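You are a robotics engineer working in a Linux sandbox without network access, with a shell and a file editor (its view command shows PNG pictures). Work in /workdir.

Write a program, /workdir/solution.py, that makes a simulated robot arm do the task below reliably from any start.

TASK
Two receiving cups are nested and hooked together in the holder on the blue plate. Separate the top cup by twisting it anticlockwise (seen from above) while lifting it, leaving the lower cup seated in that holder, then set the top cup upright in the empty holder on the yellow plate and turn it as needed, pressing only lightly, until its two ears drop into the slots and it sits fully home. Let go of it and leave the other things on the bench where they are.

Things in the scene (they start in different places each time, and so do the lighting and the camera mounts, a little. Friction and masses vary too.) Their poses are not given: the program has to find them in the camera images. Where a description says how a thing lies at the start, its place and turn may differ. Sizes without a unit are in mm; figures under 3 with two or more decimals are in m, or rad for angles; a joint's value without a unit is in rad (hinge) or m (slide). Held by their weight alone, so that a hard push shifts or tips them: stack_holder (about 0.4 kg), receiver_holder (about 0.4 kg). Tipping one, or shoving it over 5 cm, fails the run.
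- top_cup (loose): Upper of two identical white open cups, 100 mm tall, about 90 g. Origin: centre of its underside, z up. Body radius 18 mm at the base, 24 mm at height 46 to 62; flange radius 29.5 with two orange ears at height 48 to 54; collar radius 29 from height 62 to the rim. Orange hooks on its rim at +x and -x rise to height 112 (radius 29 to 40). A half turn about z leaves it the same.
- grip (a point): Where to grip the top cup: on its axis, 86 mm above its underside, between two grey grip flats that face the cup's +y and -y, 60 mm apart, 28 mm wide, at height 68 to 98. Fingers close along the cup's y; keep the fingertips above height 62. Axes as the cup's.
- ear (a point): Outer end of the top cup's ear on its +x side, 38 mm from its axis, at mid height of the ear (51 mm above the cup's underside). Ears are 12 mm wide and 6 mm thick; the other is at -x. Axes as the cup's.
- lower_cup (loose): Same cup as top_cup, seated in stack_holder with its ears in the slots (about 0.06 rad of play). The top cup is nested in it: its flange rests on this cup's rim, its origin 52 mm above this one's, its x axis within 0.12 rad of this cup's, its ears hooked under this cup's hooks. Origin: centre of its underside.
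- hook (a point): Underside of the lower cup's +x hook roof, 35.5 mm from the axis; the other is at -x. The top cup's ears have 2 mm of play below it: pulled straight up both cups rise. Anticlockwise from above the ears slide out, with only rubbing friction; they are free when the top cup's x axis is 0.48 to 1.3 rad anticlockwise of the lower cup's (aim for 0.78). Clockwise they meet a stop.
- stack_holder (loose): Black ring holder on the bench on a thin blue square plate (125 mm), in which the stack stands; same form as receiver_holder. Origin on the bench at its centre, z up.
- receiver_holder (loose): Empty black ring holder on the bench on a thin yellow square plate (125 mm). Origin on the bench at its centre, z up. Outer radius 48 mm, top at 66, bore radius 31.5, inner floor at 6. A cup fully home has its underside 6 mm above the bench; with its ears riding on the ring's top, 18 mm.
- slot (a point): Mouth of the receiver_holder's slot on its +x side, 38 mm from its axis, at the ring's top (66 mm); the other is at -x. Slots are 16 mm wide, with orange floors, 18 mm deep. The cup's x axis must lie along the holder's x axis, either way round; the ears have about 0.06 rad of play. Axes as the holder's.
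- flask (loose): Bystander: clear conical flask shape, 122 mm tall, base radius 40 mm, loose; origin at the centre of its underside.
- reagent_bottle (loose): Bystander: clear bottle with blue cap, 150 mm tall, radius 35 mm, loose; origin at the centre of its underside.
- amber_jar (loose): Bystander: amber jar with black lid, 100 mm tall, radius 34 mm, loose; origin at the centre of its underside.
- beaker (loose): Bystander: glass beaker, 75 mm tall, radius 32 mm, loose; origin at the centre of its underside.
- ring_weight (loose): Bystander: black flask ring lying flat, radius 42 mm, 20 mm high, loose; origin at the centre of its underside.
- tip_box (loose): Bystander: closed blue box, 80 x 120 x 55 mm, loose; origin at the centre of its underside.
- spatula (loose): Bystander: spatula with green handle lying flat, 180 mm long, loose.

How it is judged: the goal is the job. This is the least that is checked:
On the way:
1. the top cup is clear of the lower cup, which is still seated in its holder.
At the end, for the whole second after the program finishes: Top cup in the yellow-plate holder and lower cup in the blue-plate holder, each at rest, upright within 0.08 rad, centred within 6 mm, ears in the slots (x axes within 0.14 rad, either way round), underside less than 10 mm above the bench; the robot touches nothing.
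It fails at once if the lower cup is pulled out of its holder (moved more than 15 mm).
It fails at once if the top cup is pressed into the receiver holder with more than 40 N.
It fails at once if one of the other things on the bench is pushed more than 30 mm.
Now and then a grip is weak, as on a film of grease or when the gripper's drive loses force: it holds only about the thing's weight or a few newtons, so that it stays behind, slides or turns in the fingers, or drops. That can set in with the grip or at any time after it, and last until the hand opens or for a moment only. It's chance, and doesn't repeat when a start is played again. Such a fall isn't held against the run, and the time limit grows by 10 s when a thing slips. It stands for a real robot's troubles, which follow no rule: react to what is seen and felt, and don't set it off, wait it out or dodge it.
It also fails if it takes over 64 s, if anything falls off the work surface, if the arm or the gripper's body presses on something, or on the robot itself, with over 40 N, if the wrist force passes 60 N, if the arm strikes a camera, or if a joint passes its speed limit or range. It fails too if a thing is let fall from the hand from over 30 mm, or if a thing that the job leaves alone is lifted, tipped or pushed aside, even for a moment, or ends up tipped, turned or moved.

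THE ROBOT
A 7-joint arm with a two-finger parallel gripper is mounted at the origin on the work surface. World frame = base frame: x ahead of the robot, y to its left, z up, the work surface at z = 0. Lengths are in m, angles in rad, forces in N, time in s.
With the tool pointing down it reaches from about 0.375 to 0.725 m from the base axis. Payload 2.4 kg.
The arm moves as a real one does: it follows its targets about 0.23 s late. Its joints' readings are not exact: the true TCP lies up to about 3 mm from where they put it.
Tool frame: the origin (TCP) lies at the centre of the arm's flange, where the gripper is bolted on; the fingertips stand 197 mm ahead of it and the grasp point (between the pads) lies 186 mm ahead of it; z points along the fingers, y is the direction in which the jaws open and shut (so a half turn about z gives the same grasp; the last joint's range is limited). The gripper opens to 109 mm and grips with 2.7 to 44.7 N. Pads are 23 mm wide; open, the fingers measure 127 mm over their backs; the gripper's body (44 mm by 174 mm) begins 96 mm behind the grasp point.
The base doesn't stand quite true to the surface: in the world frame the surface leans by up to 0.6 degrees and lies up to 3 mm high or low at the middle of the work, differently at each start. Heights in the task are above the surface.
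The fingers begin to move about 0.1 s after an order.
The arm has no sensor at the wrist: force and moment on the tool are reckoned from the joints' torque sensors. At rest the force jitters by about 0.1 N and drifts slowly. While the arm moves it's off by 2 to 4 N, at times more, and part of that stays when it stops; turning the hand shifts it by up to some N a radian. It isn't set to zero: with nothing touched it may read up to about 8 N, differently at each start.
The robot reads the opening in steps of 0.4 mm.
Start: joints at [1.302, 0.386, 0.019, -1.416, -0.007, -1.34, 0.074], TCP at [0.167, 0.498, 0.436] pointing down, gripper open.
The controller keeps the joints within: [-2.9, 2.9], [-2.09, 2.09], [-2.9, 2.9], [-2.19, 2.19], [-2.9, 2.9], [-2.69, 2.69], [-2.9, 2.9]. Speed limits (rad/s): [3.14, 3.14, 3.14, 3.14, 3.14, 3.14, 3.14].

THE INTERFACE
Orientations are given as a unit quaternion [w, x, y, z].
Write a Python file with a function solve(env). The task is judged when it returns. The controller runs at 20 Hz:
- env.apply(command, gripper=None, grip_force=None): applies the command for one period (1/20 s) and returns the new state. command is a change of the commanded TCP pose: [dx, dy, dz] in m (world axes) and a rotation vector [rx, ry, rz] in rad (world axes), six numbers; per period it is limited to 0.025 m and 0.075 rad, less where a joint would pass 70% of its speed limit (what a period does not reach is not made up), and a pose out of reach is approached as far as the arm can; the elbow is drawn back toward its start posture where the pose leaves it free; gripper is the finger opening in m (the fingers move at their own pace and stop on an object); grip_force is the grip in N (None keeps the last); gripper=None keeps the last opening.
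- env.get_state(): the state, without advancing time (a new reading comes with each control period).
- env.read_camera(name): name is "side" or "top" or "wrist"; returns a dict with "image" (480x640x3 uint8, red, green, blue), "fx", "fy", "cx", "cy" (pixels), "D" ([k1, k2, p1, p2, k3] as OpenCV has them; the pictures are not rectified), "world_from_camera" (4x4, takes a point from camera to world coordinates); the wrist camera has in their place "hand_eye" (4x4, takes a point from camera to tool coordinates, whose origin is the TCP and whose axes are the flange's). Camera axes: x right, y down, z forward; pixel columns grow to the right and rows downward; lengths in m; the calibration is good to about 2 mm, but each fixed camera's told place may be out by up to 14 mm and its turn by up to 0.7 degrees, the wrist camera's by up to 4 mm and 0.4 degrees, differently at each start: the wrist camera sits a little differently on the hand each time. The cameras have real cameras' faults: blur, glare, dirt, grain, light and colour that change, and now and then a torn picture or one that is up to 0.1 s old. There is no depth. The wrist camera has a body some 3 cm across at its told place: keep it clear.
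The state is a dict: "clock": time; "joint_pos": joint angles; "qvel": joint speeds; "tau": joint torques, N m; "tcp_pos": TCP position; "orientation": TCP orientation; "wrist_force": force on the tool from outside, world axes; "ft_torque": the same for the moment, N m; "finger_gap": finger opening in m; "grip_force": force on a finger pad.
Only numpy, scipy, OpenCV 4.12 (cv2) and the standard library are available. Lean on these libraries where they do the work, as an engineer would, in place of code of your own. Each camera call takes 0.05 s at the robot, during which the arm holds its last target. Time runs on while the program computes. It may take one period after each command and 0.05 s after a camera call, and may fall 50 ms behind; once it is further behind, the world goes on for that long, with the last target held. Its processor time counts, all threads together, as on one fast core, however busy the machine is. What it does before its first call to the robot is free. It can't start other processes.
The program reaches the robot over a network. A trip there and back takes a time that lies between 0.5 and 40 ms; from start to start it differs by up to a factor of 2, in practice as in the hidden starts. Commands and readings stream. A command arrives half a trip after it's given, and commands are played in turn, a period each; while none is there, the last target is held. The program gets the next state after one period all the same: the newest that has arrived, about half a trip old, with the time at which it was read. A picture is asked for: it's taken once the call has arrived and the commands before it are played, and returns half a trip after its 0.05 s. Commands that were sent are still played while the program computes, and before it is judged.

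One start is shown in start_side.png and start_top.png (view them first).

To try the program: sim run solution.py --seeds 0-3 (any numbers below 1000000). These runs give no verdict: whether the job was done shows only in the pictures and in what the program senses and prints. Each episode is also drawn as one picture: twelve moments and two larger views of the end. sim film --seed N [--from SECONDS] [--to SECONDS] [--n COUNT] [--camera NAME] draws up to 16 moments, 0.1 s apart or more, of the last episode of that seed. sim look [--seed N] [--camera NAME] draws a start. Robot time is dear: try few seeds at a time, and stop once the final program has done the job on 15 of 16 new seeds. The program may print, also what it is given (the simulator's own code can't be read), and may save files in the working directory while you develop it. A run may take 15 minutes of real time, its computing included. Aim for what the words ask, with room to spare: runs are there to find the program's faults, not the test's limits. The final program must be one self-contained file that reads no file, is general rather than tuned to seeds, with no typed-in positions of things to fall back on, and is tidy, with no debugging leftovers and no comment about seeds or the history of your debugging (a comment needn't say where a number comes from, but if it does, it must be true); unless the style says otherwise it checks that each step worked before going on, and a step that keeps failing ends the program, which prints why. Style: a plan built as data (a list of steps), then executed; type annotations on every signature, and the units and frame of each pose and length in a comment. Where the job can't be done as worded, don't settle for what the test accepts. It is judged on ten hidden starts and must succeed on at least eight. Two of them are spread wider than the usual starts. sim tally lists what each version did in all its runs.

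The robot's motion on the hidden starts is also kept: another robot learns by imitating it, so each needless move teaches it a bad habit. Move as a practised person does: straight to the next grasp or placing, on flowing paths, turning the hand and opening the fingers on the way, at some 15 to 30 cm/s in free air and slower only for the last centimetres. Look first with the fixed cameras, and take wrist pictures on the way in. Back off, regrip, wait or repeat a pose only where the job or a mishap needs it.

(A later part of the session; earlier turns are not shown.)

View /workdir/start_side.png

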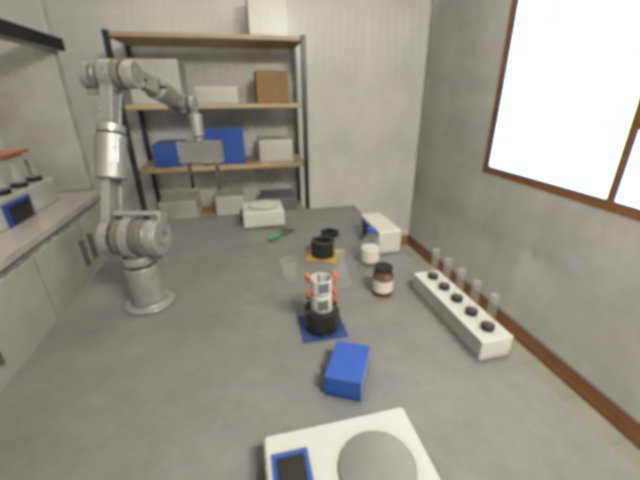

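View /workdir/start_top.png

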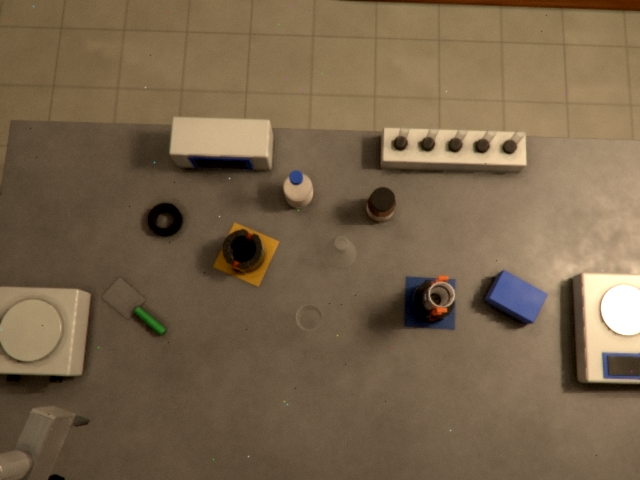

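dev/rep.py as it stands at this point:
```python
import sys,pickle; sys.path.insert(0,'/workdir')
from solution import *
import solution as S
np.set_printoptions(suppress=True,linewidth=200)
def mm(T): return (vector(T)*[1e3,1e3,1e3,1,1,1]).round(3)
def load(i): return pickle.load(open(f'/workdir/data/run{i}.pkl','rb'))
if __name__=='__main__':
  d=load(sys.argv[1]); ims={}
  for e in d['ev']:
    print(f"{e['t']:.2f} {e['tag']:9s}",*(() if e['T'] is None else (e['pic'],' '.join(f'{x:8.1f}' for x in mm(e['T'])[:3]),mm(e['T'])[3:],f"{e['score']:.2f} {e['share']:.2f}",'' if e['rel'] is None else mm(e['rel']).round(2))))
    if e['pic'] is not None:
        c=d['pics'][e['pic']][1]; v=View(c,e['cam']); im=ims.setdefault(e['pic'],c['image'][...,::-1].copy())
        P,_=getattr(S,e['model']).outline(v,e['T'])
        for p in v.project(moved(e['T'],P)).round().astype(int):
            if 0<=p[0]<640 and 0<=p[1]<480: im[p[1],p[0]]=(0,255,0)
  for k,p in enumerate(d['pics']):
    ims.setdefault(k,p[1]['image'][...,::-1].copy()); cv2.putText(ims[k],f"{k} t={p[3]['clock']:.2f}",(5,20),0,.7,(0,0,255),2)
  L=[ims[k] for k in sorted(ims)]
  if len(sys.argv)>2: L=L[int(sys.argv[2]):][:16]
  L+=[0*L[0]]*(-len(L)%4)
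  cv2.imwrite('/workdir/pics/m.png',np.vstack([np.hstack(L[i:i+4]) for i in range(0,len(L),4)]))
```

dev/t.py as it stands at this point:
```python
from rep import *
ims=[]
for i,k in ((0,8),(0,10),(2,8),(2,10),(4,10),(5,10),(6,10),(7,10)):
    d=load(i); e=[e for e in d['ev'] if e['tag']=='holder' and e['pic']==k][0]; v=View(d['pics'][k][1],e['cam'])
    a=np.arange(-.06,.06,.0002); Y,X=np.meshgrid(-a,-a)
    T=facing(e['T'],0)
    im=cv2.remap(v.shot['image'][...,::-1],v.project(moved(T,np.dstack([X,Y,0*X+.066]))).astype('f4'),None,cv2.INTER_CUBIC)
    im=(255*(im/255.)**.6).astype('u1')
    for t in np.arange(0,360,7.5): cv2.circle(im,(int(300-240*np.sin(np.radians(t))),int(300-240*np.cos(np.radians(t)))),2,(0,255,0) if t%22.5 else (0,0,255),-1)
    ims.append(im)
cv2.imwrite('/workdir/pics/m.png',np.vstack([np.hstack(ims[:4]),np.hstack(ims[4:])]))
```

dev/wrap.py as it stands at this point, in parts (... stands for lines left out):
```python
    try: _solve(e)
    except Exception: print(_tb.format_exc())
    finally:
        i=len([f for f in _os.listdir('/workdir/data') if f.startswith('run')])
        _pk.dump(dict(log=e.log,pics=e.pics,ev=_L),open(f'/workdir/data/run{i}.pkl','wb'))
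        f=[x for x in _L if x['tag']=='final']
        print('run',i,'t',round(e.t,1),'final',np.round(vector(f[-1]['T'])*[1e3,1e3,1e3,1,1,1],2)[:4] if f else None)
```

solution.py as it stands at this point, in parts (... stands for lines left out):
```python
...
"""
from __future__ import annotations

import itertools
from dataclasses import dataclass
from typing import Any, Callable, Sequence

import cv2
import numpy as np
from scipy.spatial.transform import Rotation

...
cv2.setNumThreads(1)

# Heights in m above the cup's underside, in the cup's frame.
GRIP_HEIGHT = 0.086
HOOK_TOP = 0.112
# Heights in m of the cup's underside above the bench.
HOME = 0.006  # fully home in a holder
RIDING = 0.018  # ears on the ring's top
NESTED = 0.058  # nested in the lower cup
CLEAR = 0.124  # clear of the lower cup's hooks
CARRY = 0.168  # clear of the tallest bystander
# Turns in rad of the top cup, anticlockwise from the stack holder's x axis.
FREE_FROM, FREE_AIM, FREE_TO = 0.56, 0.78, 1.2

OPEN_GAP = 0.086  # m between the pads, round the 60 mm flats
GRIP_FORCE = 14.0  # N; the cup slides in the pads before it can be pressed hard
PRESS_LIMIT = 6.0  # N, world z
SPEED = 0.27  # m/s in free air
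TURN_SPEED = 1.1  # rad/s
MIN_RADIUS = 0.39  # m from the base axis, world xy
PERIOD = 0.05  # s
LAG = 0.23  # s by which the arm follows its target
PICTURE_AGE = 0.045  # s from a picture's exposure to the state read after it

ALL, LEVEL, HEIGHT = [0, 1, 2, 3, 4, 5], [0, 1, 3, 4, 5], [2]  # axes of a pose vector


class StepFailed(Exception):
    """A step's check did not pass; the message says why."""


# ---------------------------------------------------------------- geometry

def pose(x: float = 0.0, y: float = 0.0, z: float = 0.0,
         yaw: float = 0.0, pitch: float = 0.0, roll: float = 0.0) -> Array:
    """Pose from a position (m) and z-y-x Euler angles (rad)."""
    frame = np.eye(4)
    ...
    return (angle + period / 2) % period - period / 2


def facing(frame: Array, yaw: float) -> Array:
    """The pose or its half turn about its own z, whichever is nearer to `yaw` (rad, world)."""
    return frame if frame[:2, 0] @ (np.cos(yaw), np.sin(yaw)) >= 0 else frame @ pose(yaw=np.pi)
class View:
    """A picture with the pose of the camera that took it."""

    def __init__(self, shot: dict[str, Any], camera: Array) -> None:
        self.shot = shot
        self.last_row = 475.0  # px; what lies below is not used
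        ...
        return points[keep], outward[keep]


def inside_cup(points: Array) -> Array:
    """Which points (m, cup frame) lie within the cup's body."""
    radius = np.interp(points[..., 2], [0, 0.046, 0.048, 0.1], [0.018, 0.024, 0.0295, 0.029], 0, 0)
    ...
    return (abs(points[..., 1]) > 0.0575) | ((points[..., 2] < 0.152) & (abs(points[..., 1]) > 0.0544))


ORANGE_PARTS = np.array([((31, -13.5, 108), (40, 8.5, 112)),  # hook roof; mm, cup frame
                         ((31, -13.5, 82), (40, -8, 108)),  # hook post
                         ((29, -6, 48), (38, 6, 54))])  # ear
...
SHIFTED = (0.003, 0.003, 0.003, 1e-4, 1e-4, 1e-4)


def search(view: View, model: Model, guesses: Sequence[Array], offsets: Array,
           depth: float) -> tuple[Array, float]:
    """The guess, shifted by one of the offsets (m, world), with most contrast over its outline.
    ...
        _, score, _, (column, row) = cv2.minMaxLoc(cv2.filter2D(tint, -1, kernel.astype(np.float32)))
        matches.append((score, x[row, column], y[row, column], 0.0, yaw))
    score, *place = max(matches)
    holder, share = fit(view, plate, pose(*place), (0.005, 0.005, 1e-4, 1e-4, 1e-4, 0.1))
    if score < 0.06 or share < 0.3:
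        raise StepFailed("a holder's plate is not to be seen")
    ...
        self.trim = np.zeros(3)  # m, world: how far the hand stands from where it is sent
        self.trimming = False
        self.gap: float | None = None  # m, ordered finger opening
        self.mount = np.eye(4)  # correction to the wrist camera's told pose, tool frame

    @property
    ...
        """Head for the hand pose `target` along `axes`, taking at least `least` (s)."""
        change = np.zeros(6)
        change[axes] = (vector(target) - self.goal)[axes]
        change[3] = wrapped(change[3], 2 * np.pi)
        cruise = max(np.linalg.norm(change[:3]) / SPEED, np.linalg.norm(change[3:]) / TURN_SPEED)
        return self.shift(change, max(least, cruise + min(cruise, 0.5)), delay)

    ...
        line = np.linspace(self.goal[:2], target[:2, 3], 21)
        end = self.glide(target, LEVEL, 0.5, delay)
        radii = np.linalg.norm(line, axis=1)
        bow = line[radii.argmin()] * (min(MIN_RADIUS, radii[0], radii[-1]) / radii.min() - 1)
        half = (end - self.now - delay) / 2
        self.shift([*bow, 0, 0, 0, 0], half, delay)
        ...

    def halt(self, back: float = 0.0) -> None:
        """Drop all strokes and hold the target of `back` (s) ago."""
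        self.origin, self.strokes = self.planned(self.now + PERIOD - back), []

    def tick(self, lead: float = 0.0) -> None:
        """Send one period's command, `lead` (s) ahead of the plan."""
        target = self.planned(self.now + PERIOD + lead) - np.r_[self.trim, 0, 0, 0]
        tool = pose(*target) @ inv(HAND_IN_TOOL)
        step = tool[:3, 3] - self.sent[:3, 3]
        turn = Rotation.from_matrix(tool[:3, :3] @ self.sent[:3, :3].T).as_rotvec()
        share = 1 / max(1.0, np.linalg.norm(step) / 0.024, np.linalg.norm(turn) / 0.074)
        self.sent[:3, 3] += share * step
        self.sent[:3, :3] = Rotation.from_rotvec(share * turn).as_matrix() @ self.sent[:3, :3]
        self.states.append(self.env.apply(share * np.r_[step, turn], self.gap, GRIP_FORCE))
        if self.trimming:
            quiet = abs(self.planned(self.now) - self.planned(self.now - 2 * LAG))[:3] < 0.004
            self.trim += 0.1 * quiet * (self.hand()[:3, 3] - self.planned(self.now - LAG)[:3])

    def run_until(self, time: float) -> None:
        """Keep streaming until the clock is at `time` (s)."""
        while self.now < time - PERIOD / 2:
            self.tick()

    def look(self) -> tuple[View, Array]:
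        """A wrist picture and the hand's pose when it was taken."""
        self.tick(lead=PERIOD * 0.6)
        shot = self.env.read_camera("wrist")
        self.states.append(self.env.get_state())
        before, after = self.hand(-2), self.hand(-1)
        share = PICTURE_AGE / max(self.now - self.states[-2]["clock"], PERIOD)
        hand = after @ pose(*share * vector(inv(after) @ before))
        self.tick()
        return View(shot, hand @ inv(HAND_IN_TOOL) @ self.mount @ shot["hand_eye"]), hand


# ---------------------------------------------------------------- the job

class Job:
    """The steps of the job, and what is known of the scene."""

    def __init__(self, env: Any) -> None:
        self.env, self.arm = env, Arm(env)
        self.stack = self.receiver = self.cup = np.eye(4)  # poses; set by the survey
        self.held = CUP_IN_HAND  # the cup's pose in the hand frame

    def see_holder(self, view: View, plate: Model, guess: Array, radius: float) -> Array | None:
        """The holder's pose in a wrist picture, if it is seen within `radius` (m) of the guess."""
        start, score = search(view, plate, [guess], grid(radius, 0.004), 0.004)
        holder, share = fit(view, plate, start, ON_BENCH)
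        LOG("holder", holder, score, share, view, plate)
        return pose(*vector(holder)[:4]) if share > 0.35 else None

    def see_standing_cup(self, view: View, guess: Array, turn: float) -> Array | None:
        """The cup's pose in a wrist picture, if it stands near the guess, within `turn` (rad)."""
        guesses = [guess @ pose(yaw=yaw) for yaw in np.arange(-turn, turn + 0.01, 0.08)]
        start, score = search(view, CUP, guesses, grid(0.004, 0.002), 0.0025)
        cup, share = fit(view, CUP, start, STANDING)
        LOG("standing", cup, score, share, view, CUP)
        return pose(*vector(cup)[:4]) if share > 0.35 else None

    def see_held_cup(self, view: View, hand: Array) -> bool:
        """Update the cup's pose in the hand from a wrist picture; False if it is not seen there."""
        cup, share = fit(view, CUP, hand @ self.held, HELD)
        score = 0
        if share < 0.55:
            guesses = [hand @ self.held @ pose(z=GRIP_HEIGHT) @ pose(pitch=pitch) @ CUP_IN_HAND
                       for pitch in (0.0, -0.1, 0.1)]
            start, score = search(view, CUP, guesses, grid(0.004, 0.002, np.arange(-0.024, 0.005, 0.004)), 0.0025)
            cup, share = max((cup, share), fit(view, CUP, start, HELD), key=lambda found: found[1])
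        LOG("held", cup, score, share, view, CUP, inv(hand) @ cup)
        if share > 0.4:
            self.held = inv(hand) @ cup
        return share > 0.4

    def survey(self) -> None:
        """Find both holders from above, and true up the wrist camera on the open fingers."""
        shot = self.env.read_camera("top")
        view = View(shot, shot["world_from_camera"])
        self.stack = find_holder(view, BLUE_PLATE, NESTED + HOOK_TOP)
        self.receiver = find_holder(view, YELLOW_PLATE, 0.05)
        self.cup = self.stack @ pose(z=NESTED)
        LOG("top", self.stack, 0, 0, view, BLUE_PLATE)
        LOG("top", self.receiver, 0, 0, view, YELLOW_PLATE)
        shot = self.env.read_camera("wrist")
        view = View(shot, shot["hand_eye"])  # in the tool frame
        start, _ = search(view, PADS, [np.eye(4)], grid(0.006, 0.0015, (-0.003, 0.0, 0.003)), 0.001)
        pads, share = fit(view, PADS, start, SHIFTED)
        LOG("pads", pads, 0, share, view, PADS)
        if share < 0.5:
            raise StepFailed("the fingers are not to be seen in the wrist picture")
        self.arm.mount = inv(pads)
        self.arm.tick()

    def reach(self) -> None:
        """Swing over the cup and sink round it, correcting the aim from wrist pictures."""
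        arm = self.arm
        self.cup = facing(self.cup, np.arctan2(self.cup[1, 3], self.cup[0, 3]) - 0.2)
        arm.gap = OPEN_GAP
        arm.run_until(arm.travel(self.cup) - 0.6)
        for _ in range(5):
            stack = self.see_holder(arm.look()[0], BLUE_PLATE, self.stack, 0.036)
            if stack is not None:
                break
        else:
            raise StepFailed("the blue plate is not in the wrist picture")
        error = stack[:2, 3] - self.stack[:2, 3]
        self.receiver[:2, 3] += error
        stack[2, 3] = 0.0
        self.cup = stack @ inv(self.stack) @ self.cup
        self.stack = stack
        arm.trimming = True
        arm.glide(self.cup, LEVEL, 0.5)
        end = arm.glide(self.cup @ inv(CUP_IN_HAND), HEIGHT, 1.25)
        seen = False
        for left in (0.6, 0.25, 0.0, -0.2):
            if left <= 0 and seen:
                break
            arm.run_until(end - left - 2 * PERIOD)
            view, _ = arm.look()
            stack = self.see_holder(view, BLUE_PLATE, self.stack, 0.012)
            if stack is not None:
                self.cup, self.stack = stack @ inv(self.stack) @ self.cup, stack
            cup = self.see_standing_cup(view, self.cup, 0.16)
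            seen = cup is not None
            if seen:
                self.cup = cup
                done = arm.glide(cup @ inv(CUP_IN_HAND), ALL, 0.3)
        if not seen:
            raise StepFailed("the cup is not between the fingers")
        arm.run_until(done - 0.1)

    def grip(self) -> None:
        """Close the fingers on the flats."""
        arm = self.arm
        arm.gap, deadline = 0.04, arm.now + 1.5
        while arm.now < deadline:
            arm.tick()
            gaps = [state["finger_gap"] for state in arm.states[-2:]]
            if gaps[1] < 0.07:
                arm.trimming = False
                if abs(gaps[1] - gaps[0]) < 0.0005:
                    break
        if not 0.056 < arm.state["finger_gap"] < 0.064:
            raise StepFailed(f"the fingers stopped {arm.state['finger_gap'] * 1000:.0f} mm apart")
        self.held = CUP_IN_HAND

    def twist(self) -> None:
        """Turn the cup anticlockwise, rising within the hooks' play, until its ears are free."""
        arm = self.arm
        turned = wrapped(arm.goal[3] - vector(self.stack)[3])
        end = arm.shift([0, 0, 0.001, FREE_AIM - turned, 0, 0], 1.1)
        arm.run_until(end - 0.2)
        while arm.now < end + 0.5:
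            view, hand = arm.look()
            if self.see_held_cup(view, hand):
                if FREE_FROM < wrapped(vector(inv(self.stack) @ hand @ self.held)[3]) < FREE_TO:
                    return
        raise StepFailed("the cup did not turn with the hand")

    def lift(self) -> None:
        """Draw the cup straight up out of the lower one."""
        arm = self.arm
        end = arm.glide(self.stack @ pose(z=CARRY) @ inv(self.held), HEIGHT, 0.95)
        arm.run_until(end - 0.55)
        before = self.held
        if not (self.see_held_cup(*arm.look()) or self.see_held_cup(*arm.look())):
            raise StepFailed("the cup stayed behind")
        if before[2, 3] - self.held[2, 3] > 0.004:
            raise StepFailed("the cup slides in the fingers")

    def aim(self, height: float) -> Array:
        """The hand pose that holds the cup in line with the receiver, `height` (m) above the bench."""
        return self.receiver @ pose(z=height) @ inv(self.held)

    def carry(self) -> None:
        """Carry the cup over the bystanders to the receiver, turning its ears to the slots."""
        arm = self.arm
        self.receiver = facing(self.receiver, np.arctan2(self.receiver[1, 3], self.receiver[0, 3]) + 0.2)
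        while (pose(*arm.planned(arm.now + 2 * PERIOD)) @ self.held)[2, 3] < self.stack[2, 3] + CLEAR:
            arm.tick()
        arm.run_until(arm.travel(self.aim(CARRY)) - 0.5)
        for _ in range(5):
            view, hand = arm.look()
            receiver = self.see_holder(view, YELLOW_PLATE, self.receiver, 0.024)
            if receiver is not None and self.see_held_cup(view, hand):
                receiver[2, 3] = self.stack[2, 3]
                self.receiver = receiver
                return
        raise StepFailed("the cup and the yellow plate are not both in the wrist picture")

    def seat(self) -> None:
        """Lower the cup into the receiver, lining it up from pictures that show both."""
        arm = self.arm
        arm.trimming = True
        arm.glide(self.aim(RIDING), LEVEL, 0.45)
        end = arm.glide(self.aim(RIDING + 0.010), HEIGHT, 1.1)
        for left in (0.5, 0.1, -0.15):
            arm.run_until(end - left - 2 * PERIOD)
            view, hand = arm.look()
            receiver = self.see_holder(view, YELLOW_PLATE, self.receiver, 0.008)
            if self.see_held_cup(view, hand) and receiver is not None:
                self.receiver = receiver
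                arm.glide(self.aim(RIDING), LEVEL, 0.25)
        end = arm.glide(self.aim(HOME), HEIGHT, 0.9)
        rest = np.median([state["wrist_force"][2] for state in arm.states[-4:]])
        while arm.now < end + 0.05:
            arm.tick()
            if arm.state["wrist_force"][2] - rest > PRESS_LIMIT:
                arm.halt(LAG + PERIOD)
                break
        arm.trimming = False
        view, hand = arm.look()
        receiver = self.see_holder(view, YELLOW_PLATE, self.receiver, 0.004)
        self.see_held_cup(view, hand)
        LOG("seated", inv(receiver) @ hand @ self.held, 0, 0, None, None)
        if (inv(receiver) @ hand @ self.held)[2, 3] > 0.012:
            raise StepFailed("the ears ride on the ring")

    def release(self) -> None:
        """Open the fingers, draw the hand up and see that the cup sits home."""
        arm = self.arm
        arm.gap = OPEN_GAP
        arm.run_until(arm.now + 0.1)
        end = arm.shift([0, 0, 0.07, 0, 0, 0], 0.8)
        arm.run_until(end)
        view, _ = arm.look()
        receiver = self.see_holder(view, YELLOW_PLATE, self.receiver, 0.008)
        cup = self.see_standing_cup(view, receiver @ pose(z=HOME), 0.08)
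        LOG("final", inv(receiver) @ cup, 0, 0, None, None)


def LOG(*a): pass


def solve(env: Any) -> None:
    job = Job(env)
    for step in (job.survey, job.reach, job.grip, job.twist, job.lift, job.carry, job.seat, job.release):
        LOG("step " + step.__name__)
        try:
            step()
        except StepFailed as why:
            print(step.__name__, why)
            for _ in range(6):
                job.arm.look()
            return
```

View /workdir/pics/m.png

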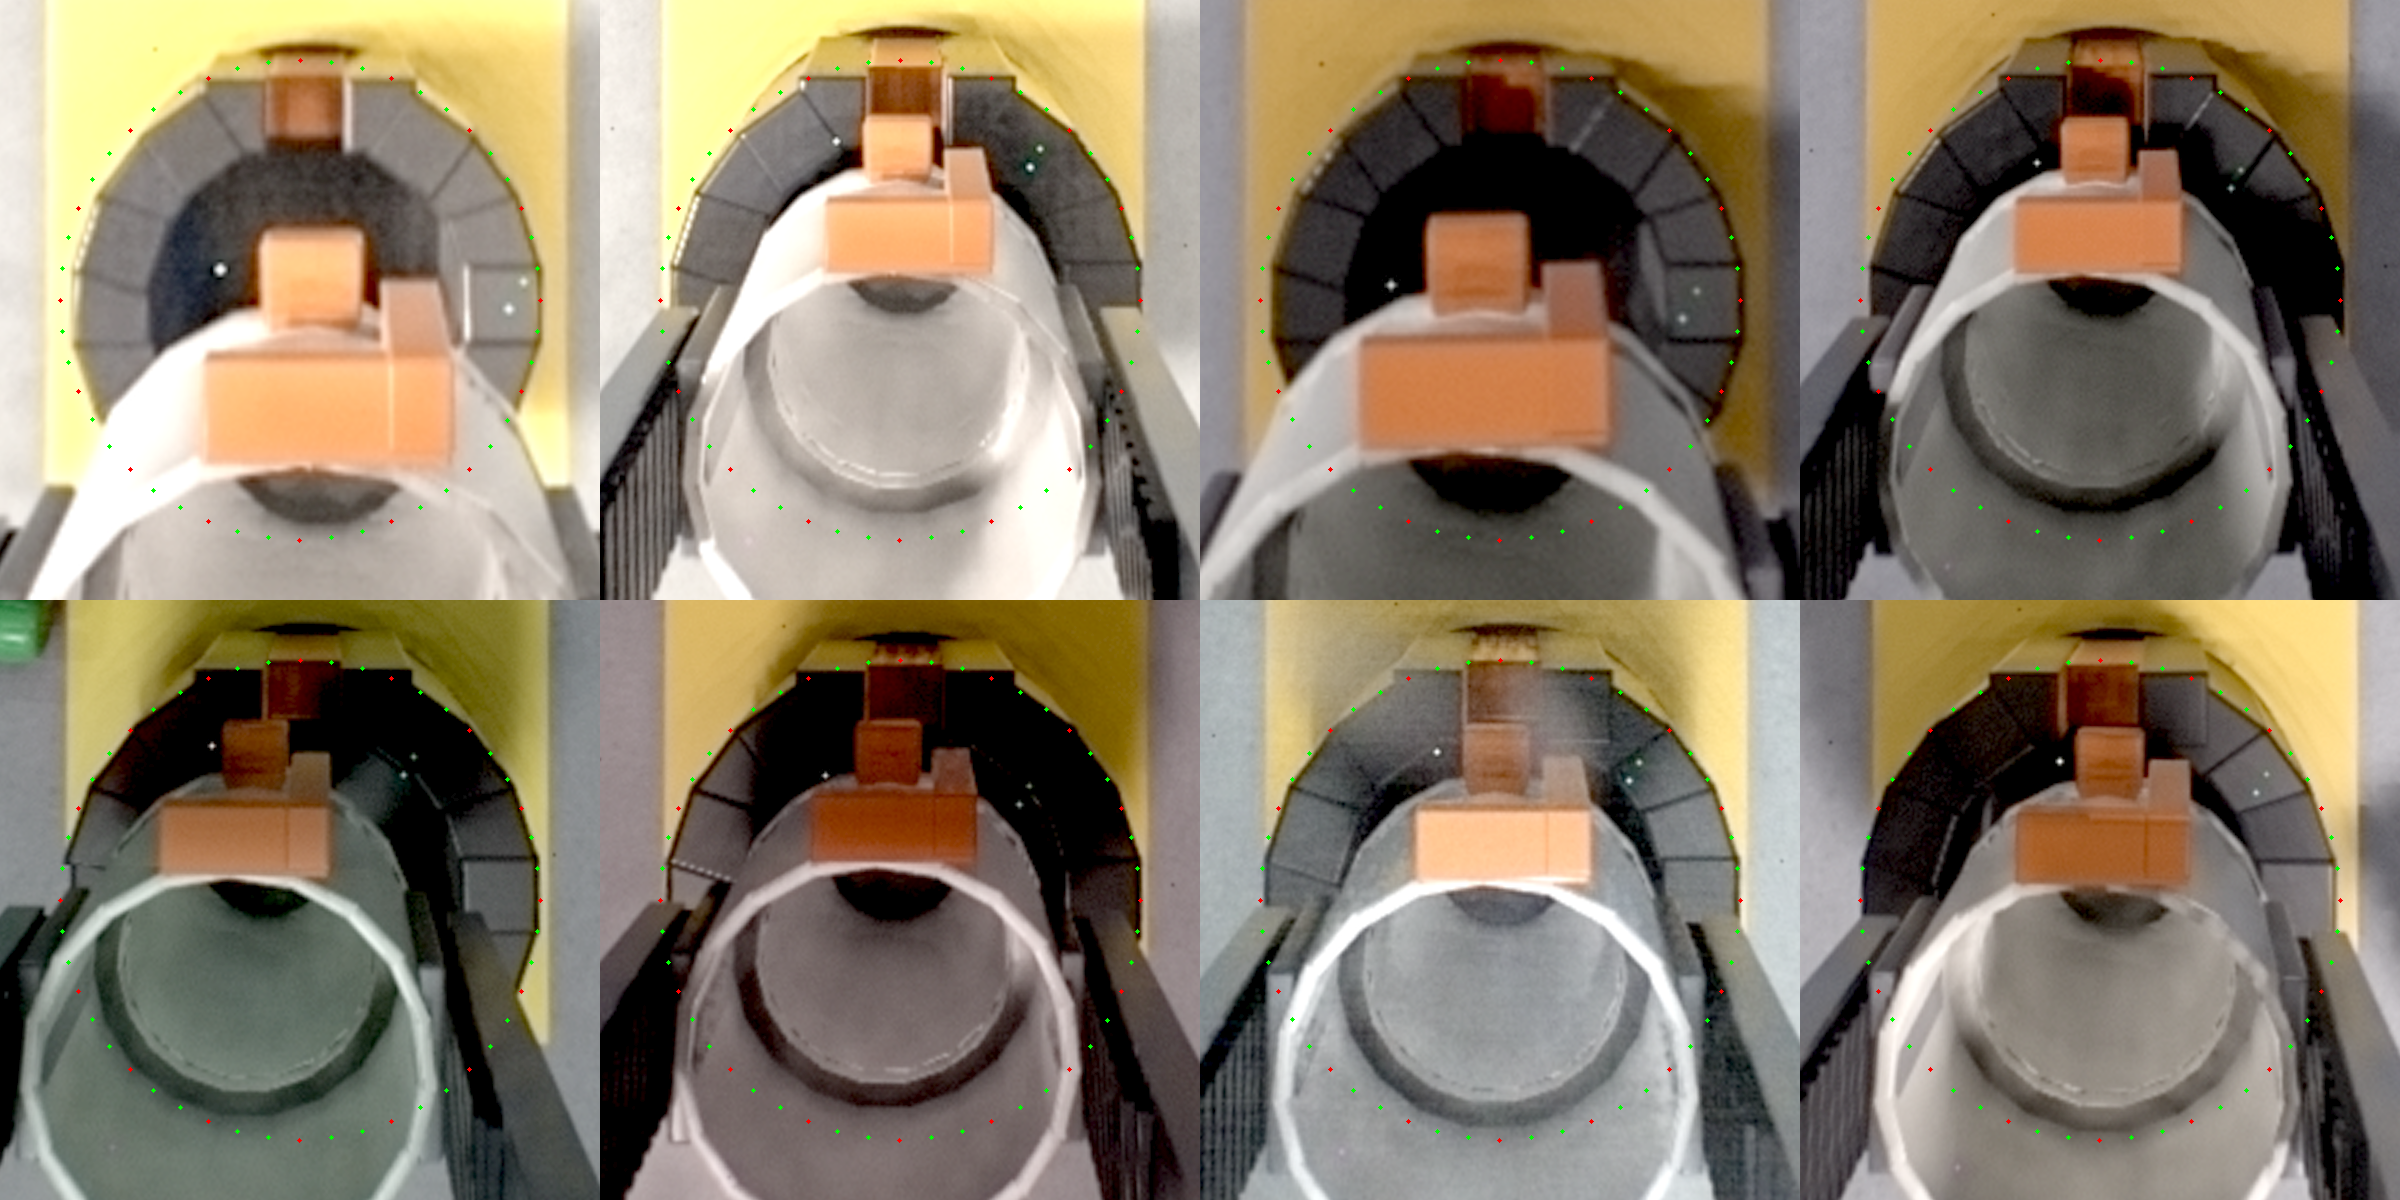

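```bash
cd /workdir; python3 - <<'E'
s=open('solution.py').read()
s=s.replace('''import itertools
from dataclasses import dataclass
''','''import itertools
from collections import Counter
from contextlib import suppress
from dataclasses import dataclass
from enum import Enum
''')
s=s.replace('''GRIP_HEIGHT = 0.086
''','''FLANGE_HEIGHT = 0.051
GRIP_HEIGHT = 0.086
''')
s=s.replace('''CLEAR = 0.124  #''','''CLEAR = 0.124  #''')
s=s.replace('''OPEN_GAP = 0.086  # m between the pads, round the 60 mm flats
''','''OPEN_GAP = 0.086  # m between the pads, round the 60 mm flats
WIDE_GAP = 0.1  # m; lets the hand turn round the hooks
''')
s=s.replace("PRESS_LIMIT = 6.0  # N, world z\n","PRESS_LIMIT = 6.0  # N, world z, when setting the cup down\nBUMP_LIMIT = 10.0  # N, world z, on faster ways down\n")
s=s.replace("PICTURE_AGE = 0.045","PICTURE_AGE = 0.052")
s=s.replace('''says why."""

''','''says why."""


class Blocked(StepFailed):
    """The hand met something on its way down."""

''',1)
s=s.replace('''def __init__(self, shot: dict[str, Any], camera: Array) -> None:''','''def __init__(self, shot: dict[str, Any], camera: Array) -> None:''')
s=s.replace('''def inside_cup(''','''class Holder(Model):
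    """A holder: its coloured plate, and the top edge of the black ring against that colour."""

    def __init__(self, colour: Sequence[float]) -> None:
        super().__init__([((-62.5, -62.5, 0), (62.5, 62.5, 2))], colour, 0.003, inside_ring)
        sides = [(angle, 0.0466, along) for angle in np.radians(np.r_[36:145:18, 216:325:18])
                 for along in np.linspace(-0.005, 0.005, 5)]  # rad, m out, m along; holder frame
        sides += itertools.product((0, np.pi), [0.0453], np.outer((-1, 1), np.linspace(0.011, 0.019, 5)).flat)
        self.ring = np.array([(pose(yaw=angle) @ (out, along, 0.066, 1))[:3] for angle, out, along in sides])
        self.ring_normals = np.array([(np.cos(angle), np.sin(angle), 0) for angle, _, _ in sides])

    def outline(self, view: View, frame: Array) -> tuple[Array, Array]:
        points, outward = super().outline(view, frame)
        near = self.ring_normals @ ((view.eye - frame[:3, 3]) @ frame[:3, :3]) > 0.005
        return np.vstack([points, self.ring[near]]), np.vstack([outward, -self.ring_normals[near]])


def inside_cup(''')
a=s.index("ORANGE_PARTS = "); b=s.index("def search(")
s=s[:a]+'''ORANGE_PARTS = np.array([((31.3, -13.5, 107.5), (40, 8.4, 112)),  # hook roof; mm, cup frame
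                         ((32, -13.5, 80), (40, -8, 107.5)),  # hook post
                         ((28, -6, 48), (38, 6, 54))])  # ear
PAD = np.array([((-11.2, 54.5, 150), (11.2, 58.5, 197))])  # fully open; mm, tool frame
BODY_EDGE = np.array([[0.022, 0.0, 0.083]])  # m, tool frame: the gripper hides what lies behind
CUP = Model([*ORANGE_PARTS, *ORANGE_PARTS * (-1, -1, 1)], (1, -0.6, -0.4), 0.001, inside_cup)
PADS = Model([*PAD, *PAD * (1, -1, 1)], (-0.3, -0.59, -0.11), 0.001, behind_pads)
BLUE_HOLDER, YELLOW_HOLDER = Holder((-1, 0, 1)), Holder((0.5, 0.5, -1))

# How far a fit may stray from its guess: x, y, z (m) and turns about them (rad), model frame.
FROM_AFAR = (0.005, 0.005, 1e-4, 1e-4, 1e-4, 0.1)
ON_BENCH = (0.01, 0.01, 0.01, 0.005, 0.005, 0.1)
STANDING = (0.005, 0.005, 0.003, 0.003, 0.003, 0.1)
HELD = (0.005, 0.005, 0.003, 0.01, 0.02, 0.03)
LOOSE = (0.01, 0.01, 0.01, 0.04, 0.04, 0.1)
SHIFTED = (0.003, 0.003, 0.003, 1e-4, 1e-4, 1e-4)


'''+s[b:]
s=s.replace("pose(*place), (0.005, 0.005, 1e-4, 1e-4, 1e-4, 0.1))","pose(*place), FROM_AFAR)")
a=s.index("def facing("); b=s.index("def grid(")
s=s[:a]+'''def lean(frame: Array) -> float:
    """Angle (rad) between the pose's z axis and its parent's."""
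    return float(np.arccos(np.clip(frame[2, 2], -1, 1)))


def level(frame: Array) -> Array:
    """The pose without its pitch and roll."""
    return pose(*vector(frame)[:4])


def apart(a: Array, b: Array) -> float:
    """Distance (m) in xy between two poses."""
    return float(np.linalg.norm(a[:2, 3] - b[:2, 3]))


'''+s[b:]
s=s.replace("line[radii.argmin()] * (min(MIN_RADIUS, radii[0], radii[-1]) / radii.min() - 1)","line[radii.argmin()] * max(0.0, min(MIN_RADIUS, radii[0], radii[-1]) / radii.min() - 1)")
s=s.replace('''        self.mount = np.eye(4)''','''        self.holding = False  # whether closed fingers mean that the cup is lost
        self.max_push = np.inf  # N, world z: a reading above it stops the hand
        self.mount = np.eye(4)''')
s=s.replace('''self.planned(self.now - LAG)[:3])
''','''self.planned(self.now - LAG)[:3])
        if self.holding and self.state["finger_gap"] < 0.052:
            self.holding = False
            raise StepFailed("the cup slipped out of the fingers")
        if self.state["wrist_force"][2] > self.max_push:
            self.halt(LAG + PERIOD)
            raise Blocked("the hand met something on its way down")
''')
s=s.replace('''        self.origin, self.strokes = self.planned(self.now + PERIOD - back), []
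''','''        self.origin, self.strokes = self.planned(self.now + PERIOD - back), []
        self.trimming, self.max_push = False, np.inf

    def guard(self, force: float) -> None:
        """From now on, stop if something pushes the hand up with more than `force` (N)."""
        self.max_push = np.median([state["wrist_force"][2] for state in self.states[-5:]]) + force

    def way_round(self, frame: Array, then: float = 0.0) -> Array:
        """The pose or its half turn about z: the nearer for the hand, if the last joint allows.

        `then` (rad) is a turn that the hand is to make from there.
        """
        yaw = self.goal[3] + wrapped(vector(frame)[3] - self.goal[3])
        wrist = wrapped(yaw - np.arctan2(frame[1, 3], frame[0, 3]), 2 * np.pi)
        if max(abs(wrist), abs(wrist + then)) > 2.3:
            yaw += np.pi
        return frame if frame[:2, 0] @ (np.cos(yaw), np.sin(yaw)) > 0 else frame @ pose(yaw=np.pi)
''')
s=s.replace('''        change[3] = wrapped(change[3], 2 * np.pi)
''','''        outward = np.arctan2(target[1, 3], target[0, 3])  # the wrist cannot turn through its back
        change[3] = outward + wrapped(self.goal[3] + change[3] - outward, 2 * np.pi) - self.goal[3] if 3 in axes else 0
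''')
s=s.replace('''        self.tick()
        return View(shot, hand @ inv(HAND_IN_TOOL) @ self.mount @ shot["hand_eye"]), hand
''','''        self.tick()
        tool = hand @ inv(HAND_IN_TOOL)
        view = View(shot, tool @ self.mount @ shot["hand_eye"])
        view.last_row = min(view.last_row, view.project(moved(tool, BODY_EDGE))[0, 1] - 6)
        return view, hand
''')
a=s.index("# ---------------------------------------------------------------- the job")
s=s[:a]+'''# ---------------------------------------------------------------- the job

class Place(Enum):
    """Where the top cup was last seen standing."""

    STACK = "in the lower cup"
    BENCH = "on the bench"
    RECEIVER = "in the receiver, not home"
    HOME = "home in the receiver"


class Job:
    """The steps of the job, and what is known of the scene."""

    def __init__(self, env: Any) -> None:
        self.env, self.arm = env, Arm(env)
        self.stack = self.receiver = self.cup = np.eye(4)  # poses; set by the survey
        self.surveyed = np.eye(4)  # the stack's pose relative to which the receiver's is known
        self.held = CUP_IN_HAND  # the cup's pose in the hand frame
        self.place = Place.STACK

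    # ---- seeing

    def see_holder(self, view: View, model: Holder, guess: Array) -> Array | None:
        """The holder's pose in a wrist picture, if it is seen near the guess."""
        start, score = search(view, model, [level(guess)], grid(0.04, 0.004), 0.004)
        holder, share = fit(view, model, start, ON_BENCH)
        LOG("holder", holder, score, share, view, model)
        return holder if share > 0.4 else None

    def see_stack(self, view: View) -> bool:
        """Update the stack's pose, and that of a cup standing in it, from a wrist picture."""
        stack = self.see_holder(view, BLUE_HOLDER, self.stack)
        if stack is not None:
            self.cup = stack @ inv(self.stack) @ self.cup
            self.stack = stack
        return stack is not None

    def see_standing_cup(self, view: View) -> bool:
        """Update the pose of the standing cup from a wrist picture; False if it is not seen."""
        guesses = [self.cup @ pose(yaw=yaw) for yaw in np.linspace(-0.16, 0.16, 5)]
        radius = 0.004 if self.place is Place.STACK and self.see_stack(view) else 0.016
        guesses = [self.cup @ pose(yaw=yaw) for yaw in np.linspace(-0.16, 0.16, 5)]
        start, score = search(view, CUP, guesses, grid(radius, 0.002), 0.0025)
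        cup, share = fit(view, CUP, start, STANDING)
        LOG("standing", cup, score, share, view, CUP)
        if share > 0.42:
            self.cup = cup
        return share > 0.42

    def see_held_cup(self, view: View, hand: Array) -> bool:
        """Update the cup's pose in the hand from a wrist picture; False if it is not seen there."""
        cup, share = fit(view, CUP, hand @ self.held, HELD)
        score = 0
        if share < 0.55:
            guesses = [hand @ self.held @ inv(CUP_IN_HAND) @ pose(pitch=pitch) @ CUP_IN_HAND
                       for pitch in (0.0, -0.1, 0.1, -0.2, 0.2)]
            start, score = search(view, CUP, guesses, grid(0.004, 0.002, np.linspace(-0.024, 0.008, 9)), 0.0025)
            cup, share = max((cup, share), fit(view, CUP, start, HELD), key=lambda found: found[1])
        LOG("held", cup, score, share, view, CUP, inv(hand) @ cup)
        if share > 0.42:
            self.held = inv(hand) @ cup
        return share > 0.42

    def see_both(self) -> Array:
        """Update the receiver and the held cup; returns the cup's pose in the receiver's frame."""
        for _ in range(4):
            view, hand = self.arm.look()
            receiver = self.see_holder(view, YELLOW_HOLDER, self.receiver)
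            self.arm.tick()
            if receiver is not None and self.see_held_cup(view, hand):
                self.receiver = receiver
                return inv(receiver) @ hand @ self.held
        raise StepFailed("the cup and the receiver are not both in the wrist picture")

    def see_cup_in(self, view: View, holder: Array, heights: Sequence[float]) -> Array | None:
        """The cup's pose, if it stands in that holder at about one of the heights (m)."""
        guesses = [holder @ pose(yaw=yaw) for yaw in np.arange(0, np.pi, 0.1)]
        start, score = search(view, CUP, guesses, grid(0.009, 0.003, heights), 0.0025)
        cup, share = fit(view, CUP, start, LOOSE)
        LOG("in", cup, score, share, view, CUP, inv(holder) @ cup)
        return cup if share > 0.45 and (inv(holder) @ cup)[2, 3] > min(heights) - 0.012 else None

    # ---- aiming

    def grip_pose(self) -> Array:
        """The upright hand pose that grips the standing cup."""
        return level(self.cup @ inv(CUP_IN_HAND))

    def aim(self, height: float) -> Array:
        """The hand pose that holds the cup's flange over the bore, underside at `height` (m).

        The hand leans only as far as the cup hangs clearly askew in it.
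        """
        cup = self.receiver @ pose(z=height)
        hand = vector(cup @ inv(self.held))
        hand[4:] -= np.clip(hand[4:], -0.015, 0.015)
        hand[:3] += ((cup - pose(*hand) @ self.held) @ (0, 0, FLANGE_HEIGHT, 1))[:3]
        return pose(*hand)

    # ---- steps

    def survey(self) -> None:
        """Find both holders from above, and true up the wrist camera on the open fingers."""
        shot = self.env.read_camera("top")
        view = View(shot, shot["world_from_camera"])
        self.stack = self.surveyed = find_holder(view, BLUE_HOLDER, NESTED + HOOK_TOP)
        self.receiver = find_holder(view, YELLOW_HOLDER, 0.05)
        self.cup = self.stack @ pose(z=NESTED)
        LOG("top", self.stack, 0, 0, view, BLUE_HOLDER)
        LOG("top", self.receiver, 0, 0, view, YELLOW_HOLDER)
        shot = self.env.read_camera("wrist")
        view = View(shot, shot["hand_eye"])  # in the tool frame
        start, _ = search(view, PADS, [np.eye(4)], grid(0.0075, 0.0015, (-0.003, 0.0, 0.003)), 0.001)
        pads, share = fit(view, PADS, start, SHIFTED)
        LOG("pads", pads, 0, share, view, PADS)
        if share < 0.5:
            raise StepFailed("the fingers are not to be seen in the wrist picture")
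        self.arm.mount = inv(pads)
        self.arm.tick()
        self.arm.gap = OPEN_GAP

    def reach(self) -> None:
        """Swing over the cup, turning the hand and starting down on the way."""
        arm = self.arm
        self.cup = arm.way_round(self.cup, FREE_AIM if self.place is Place.STACK else 0.0)
        end = arm.travel(self.grip_pose())
        arm.glide(pose(z=0.052) @ self.grip_pose(), HEIGHT, 1.1, end - 0.3 - arm.now)
        arm.run_until(end - 0.25)
        if self.place is Place.STACK and self.see_stack(arm.look()[0]):
            arm.glide(self.grip_pose(), LEVEL, 0.4)
        arm.run_until(end + 0.25)

    def sink(self) -> None:
        """Sink the open fingers round the cup, correcting the aim from wrist pictures."""
        arm = self.arm
        arm.trimming = True
        arm.guard(BUMP_LIMIT)
        if not any(self.see_standing_cup(arm.look()[0]) for _ in range(4)):
            raise StepFailed("the cup is not under the hand")
        aligned = arm.glide(self.grip_pose(), LEVEL, 0.3)
        end = arm.glide(self.grip_pose(), HEIGHT, 0.8, max(0.0, aligned - 0.35 - arm.now))
        arm.run_until(end - 0.3)
        if not any(self.see_standing_cup(arm.look()[0]) for _ in range(3)):
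            raise StepFailed("the cup is not between the fingers")
        arm.run_until(arm.glide(self.grip_pose(), ALL, 0.25) - 0.1)

    def grip(self) -> None:
        """Close the fingers on the flats."""
        arm = self.arm
        arm.gap, arm.max_push, deadline = 0.04, np.inf, arm.now + 1.5
        while arm.now < deadline:
            arm.tick()
            before, gap = (state["finger_gap"] for state in arm.states[-2:])
            if gap < 0.072:
                arm.trimming = False
                if abs(gap - before) < 0.0005:
                    break
        if not 0.056 < arm.state["finger_gap"] < 0.064:
            raise StepFailed(f"the fingers stopped {arm.state['finger_gap'] * 1000:.0f} mm apart")
        self.held, arm.holding = CUP_IN_HAND, True

    def twist(self) -> None:
        """Turn the cup anticlockwise, rising within the hooks' play, until its ears are free."""
        arm = self.arm
        turned = wrapped(arm.goal[3] - vector(self.stack)[3] - 1.2) + 1.2
        turn = 0.0 if FREE_FROM + 0.1 < turned < FREE_TO - 0.1 else FREE_AIM - turned
        end = arm.shift([0, 0, 0.001, turn, 0, 0], 0.3 + abs(turn))
        arm.run_until(end - 0.15)
        while arm.now < end + 0.6:
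            view, hand = arm.look()
            if self.see_held_cup(view, hand):
                if FREE_FROM < wrapped(vector(inv(self.stack) @ hand @ self.held)[3]) < FREE_TO:
                    return
        raise StepFailed("the cup did not turn with the hand")

    def lift(self) -> None:
        """Draw the cup straight up, and see that it comes along."""
        arm, before = self.arm, self.held
        if arm.state["grip_force"] < GRIP_FORCE / 2:
            raise StepFailed("the grip is weak")
        end = arm.glide(self.stack @ pose(z=CARRY) @ inv(self.held), HEIGHT, 0.95)
        arm.run_until(end - 0.55)
        if not any(self.see_held_cup(*arm.look()) for _ in range(2)):
            raise StepFailed("the cup stayed behind")
        if before[2, 3] - self.held[2, 3] > 0.005:
            raise StepFailed("the cup slides in the fingers")
        while (pose(*arm.planned(arm.now + PERIOD)) @ self.held)[2, 3] < self.stack[2, 3] + CLEAR:
            arm.tick()

    def carry(self) -> None:
        """Carry the cup over the bystanders to the receiver, turning its ears to the slots."""
        arm = self.arm
        self.receiver = pose(*(self.stack - self.surveyed)[:3, 3]) @ arm.way_round(self.receiver)
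        self.surveyed = self.stack
        end = arm.travel(level(self.aim(CARRY)))
        arm.glide(self.aim(0.1), HEIGHT, 0.9, end - 0.25 - arm.now)
        arm.run_until(end + 0.05)

    def line_up(self) -> None:
        """Bring the cup's ears to just above the slots, from pictures that show both."""
        arm = self.arm
        arm.trimming = True
        arm.guard(BUMP_LIMIT)
        if self.see_both()[2, 3] < RIDING + 0.005:
            arm.run_until(arm.glide(self.aim(RIDING + 0.008), HEIGHT, 0.4) - 0.2)
        aligned = arm.glide(self.aim(RIDING), LEVEL, 0.3)
        end = arm.glide(self.aim(RIDING + 0.012), HEIGHT, 0.8, max(0.0, aligned - 0.35 - arm.now))
        arm.run_until(end - 0.2)
        for _ in range(4):
            before = arm.goal
            self.see_both()
            aligned = arm.glide(self.aim(RIDING), LEVEL, 0.25)
            if np.linalg.norm((arm.goal - before)[:2]) < 0.003:
                return
            arm.run_until(aligned + 0.1)
        raise StepFailed("the cup does not hold still over the receiver")

    def seat(self) -> None:
        """Lower the cup the last centimetres, pressing only lightly."""
        arm = self.arm
        arm.guard(PRESS_LIMIT)
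        with suppress(Blocked):
            arm.run_until(arm.glide(self.aim(HOME), HEIGHT, 0.8))
        arm.halt()
        cup = self.see_both()
        LOG("seated", cup)
        if cup[2, 3] > (HOME + RIDING) / 2:
            raise StepFailed("the ears ride on the ring")
        if lean(cup) > 0.05:
            raise StepFailed("the cup sits askew")

    def release(self) -> None:
        """Open the fingers, draw the hand up and see that the cup sits home."""
        arm = self.arm
        arm.gap, arm.holding = OPEN_GAP, False
        arm.run_until(arm.shift([0, 0, 0.06, 0, 0, 0], 0.7, 0.1))
        self.find_cup()
        if self.place is not Place.HOME:
            raise StepFailed(f"the cup is {self.place.value}")

    # ---- remedies

    def let_go(self) -> None:
        """Set the cup back where it was picked up, if it is still held there, and open the hand."""
        arm = self.arm
        arm.holding = False
        arm.run_until(arm.now + LAG)
        if arm.state["finger_gap"] > 0.052 and self.see_held_cup(*arm.look()):
            rest = self.cup if apart(arm.hand(), self.cup) < 0.02 else self.receiver @ pose(z=RIDING)
            arm.guard(PRESS_LIMIT)
            with suppress(Blocked):
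                drop = arm.goal[2] - (rest @ inv(self.held))[2, 3]
                arm.run_until(arm.shift([0, 0, -drop, 0, 0, 0], 0.3 + abs(drop) / 0.08) + LAG)
            arm.halt()
        arm.gap = WIDE_GAP
        arm.run_until(arm.now + 0.4)

    def find_cup(self) -> None:
        """Find where the cup stands now."""
        for _ in range(3):
            view, hand = self.arm.look()
            if apart(hand, self.stack) < 0.1 and self.see_stack(view):
                cup = self.see_cup_in(view, self.stack, (NESTED, NESTED + 0.012))
                if cup is not None:
                    self.cup, self.place = cup, Place.STACK
                    return
            if apart(hand, self.receiver) < 0.1:
                receiver = self.see_holder(view, YELLOW_HOLDER, self.receiver)
                cup = None if receiver is None else self.see_cup_in(view, receiver, (HOME, RIDING))
                if cup is not None:
                    seat = inv(receiver) @ cup
                    LOG("final", seat)
                    home = seat[2, 3] < (HOME + RIDING) / 2 and lean(seat) < 0.06 and abs(wrapped(vector(seat)[3])) < 0.12
                    self.cup, self.receiver, self.place = cup, receiver, Place.HOME if home else Place.RECEIVER
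                    return
        raise StepFailed("the cup is nowhere to be seen")


def LOG(*a): pass


def solve(env: Any) -> None:
    job = Job(env)
    for step in (job.survey, job.reach, job.sink, job.grip, job.twist, job.lift, job.carry, job.line_up, job.seat, job.release):
        LOG("step " + step.__name__)
        try:
            step()
        except StepFailed as why:
            print(step.__name__, why)
            job.arm.halt(); job.arm.holding = False
            for _ in range(6):
                job.arm.look()
            return
'''
open('solution.py','w').write(s)
s=open('dev/wrap.py').read().replace('_PLATE','_HOLDER')
s=s.replace("""        i=len([f for f in _os.listdir('/workdir/data') if f.startswith('run')])
""","""        i=0
        while True:
            try: _os.close(_os.open(f'/workdir/data/run{i}.pkl',_os.O_CREAT|_os.O_EXCL)); break
            except FileExistsError: i+=1
""").replace("2)[:4] if f","3).tolist() if f")
open('dev/wrap.py','w').write(s)
E
cat > dev/t.py <<'E'
from rep import *
import time
j=Job.__new__(Job)
for i in range(9):
    d=load(i); print('run',i)
    for e in d['ev']:
        if e['tag'] in('holder','top') and e['pic'] in (0,4,8,10,11,12):
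            v=View(d['pics'][e['pic']][1],e['cam']); m=BLUE_HOLDER if 'BLUE' in e['model'] else YELLOW_HOLDER
            if e['tag']=='top': print('  top',mm(find_holder(v,m,.17 if m is BLUE_HOLDER else .05)),fit(v,m,e['T'],FROM_AFAR)[1]); continue
            S.LOG=lambda *a:print('  ',e['pic'],a[0],mm(inv(e['T'])@a[1]),round(a[2],2),round(a[3],2),*([mm(a[6])] if len(a)>6 else []))
            t=time.time(); h=j.see_holder(v,m,e['T'])
            if e['pic']==12: j.see_cup_in(v,h,(HOME,RIDING))
E
python3 dev/t.py
```

```text
run 0
  top [444.072 143.89    0.003   2.55   -0.     -0.   ] 0.9134615384615384
  top [555.365 -91.14    0.002   0.312  -0.      0.   ] 0.9807692307692307
   4 holder [-0.083  0.065  0.43  -0.001 -0.006 -0.008] 0.67 0.77
   8 holder [-0.043 -0.241  0.196 -0.    -0.005  0.015] 0.73 0.86
   10 holder [ 0.06  -0.288  0.413  0.001  0.003  0.013] 0.7 0.77
   11 holder [ 0.099 -0.325  0.605  0.002  0.003  0.01 ] 0.7 0.79
   12 holder [ 0.047 -0.206 -0.018 -0.001  0.001  0.013] 0.8 0.93
   12 in [ 0.532  0.104  2.341  0.004 -0.012  0.027] 0.6 0.85 [ 0.481  0.341  2.355  0.005 -0.014  0.014]
run 1
  top [575.328 280.26   -0.001   2.624  -0.      0.   ] 0.7393617021276596
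  top [ 494.001 -246.815   -0.003    2.682    0.       0.   ] 0.797979797979798
   4 holder [-0.117 -0.032  0.165  0.    -0.011  0.002] 0.78 0.82
   8 holder [ 0.156 -0.061  0.407  0.     0.012  0.004] 0.8 0.84
   10 holder [ 0.122 -0.087  0.548 -0.     0.01   0.009] 0.75 0.71
   11 holder [ 0.04  -0.151  0.266  0.     0.009  0.008] 0.75 0.73
   12 holder [ 0.145 -0.122  0.164  0.     0.012  0.007] 0.89 0.81
   12 in [ 1.163  0.333  4.229  0.016 -0.031  0.007] 0.73 0.74 [ 0.968  0.482  4.074  0.016 -0.043  0.   ]
run 2
  top [ 431.229 -131.382    0.001    0.098   -0.      -0.   ] 0.8028846153846154
  top [495.131 142.706  -0.      2.66    0.     -0.   ] 0.8894230769230769
   4 holder [-0.008 -0.002  0.195 -0.    -0.004  0.001] 0.72 0.82
   8 holder [ 0.017 -0.175  0.106 -0.     0.003  0.011] 0.83 0.82
   10 holder [ 0.025 -0.13   0.143  0.001  0.005  0.006] 0.74 0.73
   11 holder [ 0.011 -0.069  0.023  0.     0.003  0.004] 0.75 0.77
   12 holder [ 0.037 -0.053  0.004  0.     0.002  0.004] 0.87 0.88
   12 in [ 0.707  0.74   3.645  0.013 -0.033  0.027] 0.88 0.85 [ 0.663  0.806  3.639  0.013 -0.035  0.023]
run 3
  top [594.45  159.489   0.003   2.653  -0.     -0.   ] 0.7286432160804021
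  top [ 572.718 -114.261    0.003    2.516    0.      -0.   ] 0.9393939393939394
   4 holder [ 0.004  0.171 -0.019 -0.001 -0.008 -0.013] 0.61 0.8
   8 holder [ 0.1   -0.107  0.054  0.     0.009  0.008] 0.81 0.88
   10 holder [ 0.07  -0.05   0.383 -0.     0.012  0.004] 0.73 0.69
   11 holder [ 0.092 -0.051  0.41   0.     0.012  0.002] 0.72 0.73
   12 holder [ 0.109 -0.019 -0.009  0.     0.008  0.002] 0.87 0.89
   12 in [ 6.707 -2.02   5.055  0.039 -0.147 -0.048] 0.55 0.83 [ 6.559 -1.989  5.118  0.04  -0.154 -0.051]
run 4
  top [ 419.957 -115.538    0.002    0.543    0.      -0.   ] 0.9375
  top [414.751 351.73    0.001   3.013  -0.     -0.   ] 0.9375
   4 holder [ 0.016 -0.133  0.269 -0.001  0.005  0.009] 0.82 0.74
   8 holder [ 0.181 -0.107  0.181  0.001  0.012  0.007] 0.9 0.88
   10 holder [ 0.09   0.043  0.566 -0.001  0.015  0.002] 0.87 0.77
   11 holder [ 0.066 -0.179  0.258  0.     0.013  0.012] 0.83 0.78
   12 holder [ 0.165 -0.059  0.    -0.001  0.013  0.005] 0.96 0.87
   12 in [ 0.717  1.879  3.256 -0.005 -0.015  0.022] 0.88 0.6 [ 0.508  1.954  3.253 -0.004 -0.028  0.017]
run 5
  top [ 441.728 -104.698   -0.003    2.876    0.      -0.   ] 0.8894230769230769
  top [616.799 270.926  -0.001   2.489  -0.     -0.   ] 0.8877005347593583
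   4 holder [-0.147  0.064  0.271 -0.    -0.01  -0.005] 0.77 0.79
   8 holder [ 0.138 -0.064  0.36  -0.     0.011  0.004] 0.85 0.79
   10 holder [ 0.065  0.008  0.352 -0.     0.011  0.   ] 0.79 0.71
   11 holder [ 0.061 -0.047  0.41   0.     0.012  0.002] 0.78 0.73
   12 holder [ 0.123  0.017 -0.069  0.     0.01   0.   ] 0.95 0.87
   12 in [ 1.042 -0.482  4.501 -0.017 -0.011  0.012] 0.86 0.82 [ 0.872 -0.498  4.579 -0.017 -0.022  0.012]
run 6
  top [596.782 296.086  -0.001   2.999   0.     -0.   ] 0.7736842105263158
  top [ 517.05  -114.229    0.002    2.909    0.       0.   ] 0.9086538461538461
   4 holder [-0.118  0.035  0.124  0.    -0.013 -0.003] 0.59 0.81
   8 holder [ 0.186 -0.089  0.393  0.     0.012  0.005] 0.79 0.82
   10 holder [ 0.114 -0.098  0.567  0.001  0.014  0.005] 0.74 0.64
   11 holder [ 0.11  -0.049  0.616  0.     0.017  0.003] 0.77 0.75
   12 holder [ 0.158  0.027  0.109 -0.     0.01  -0.001] 0.86 0.87
   12 in [ 1.413 -1.535  4.705  0.004 -0.031  0.003] 0.67 0.63 [ 1.209 -1.568  4.606  0.004 -0.041  0.004]
run 7
  top [525.565 290.724   0.001   0.34    0.      0.   ] 0.7979274611398963
  top [ 597.426 -320.984    0.001    2.959    0.       0.   ] 0.9285714285714286
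   4 holder [ 0.102  0.064  0.234 -0.     0.007 -0.003] 0.63 0.81
   8 holder [ 0.123 -0.024  0.428  0.     0.007  0.001] 0.81 0.85
   10 holder [ 0.056 -0.072  0.3    0.     0.008  0.005] 0.78 0.76
   11 holder [ 0.033 -0.06   0.167  0.     0.007  0.004] 0.78 0.78
   12 holder [ 0.067 -0.076  0.105  0.     0.005  0.006] 0.89 0.88
   12 in [ 1.201  0.547  5.105  3.133  0.018 -0.013] 0.79 0.75 [ 1.108  0.651  5.002  3.133  0.023 -0.008]
run 8
  top [ 479.078 -211.719   -0.       2.815    0.      -0.   ] 0.8606965174129353
  top [616.274 210.579  -0.      0.452  -0.     -0.   ] 0.8449197860962567
   4 holder [-0.062  0.033  0.147 -0.    -0.005 -0.003] 0.73 0.78
   8 holder [ 0.046 -0.032  0.315  0.     0.002  0.002] 0.87 0.8
   10 holder [ 2.378 -0.094 -0.068  0.001 -0.008  0.005] 0.79 0.71
   11 holder [18.992 -0.124  0.164  0.001  0.002  0.006] 0.85 0.83
```

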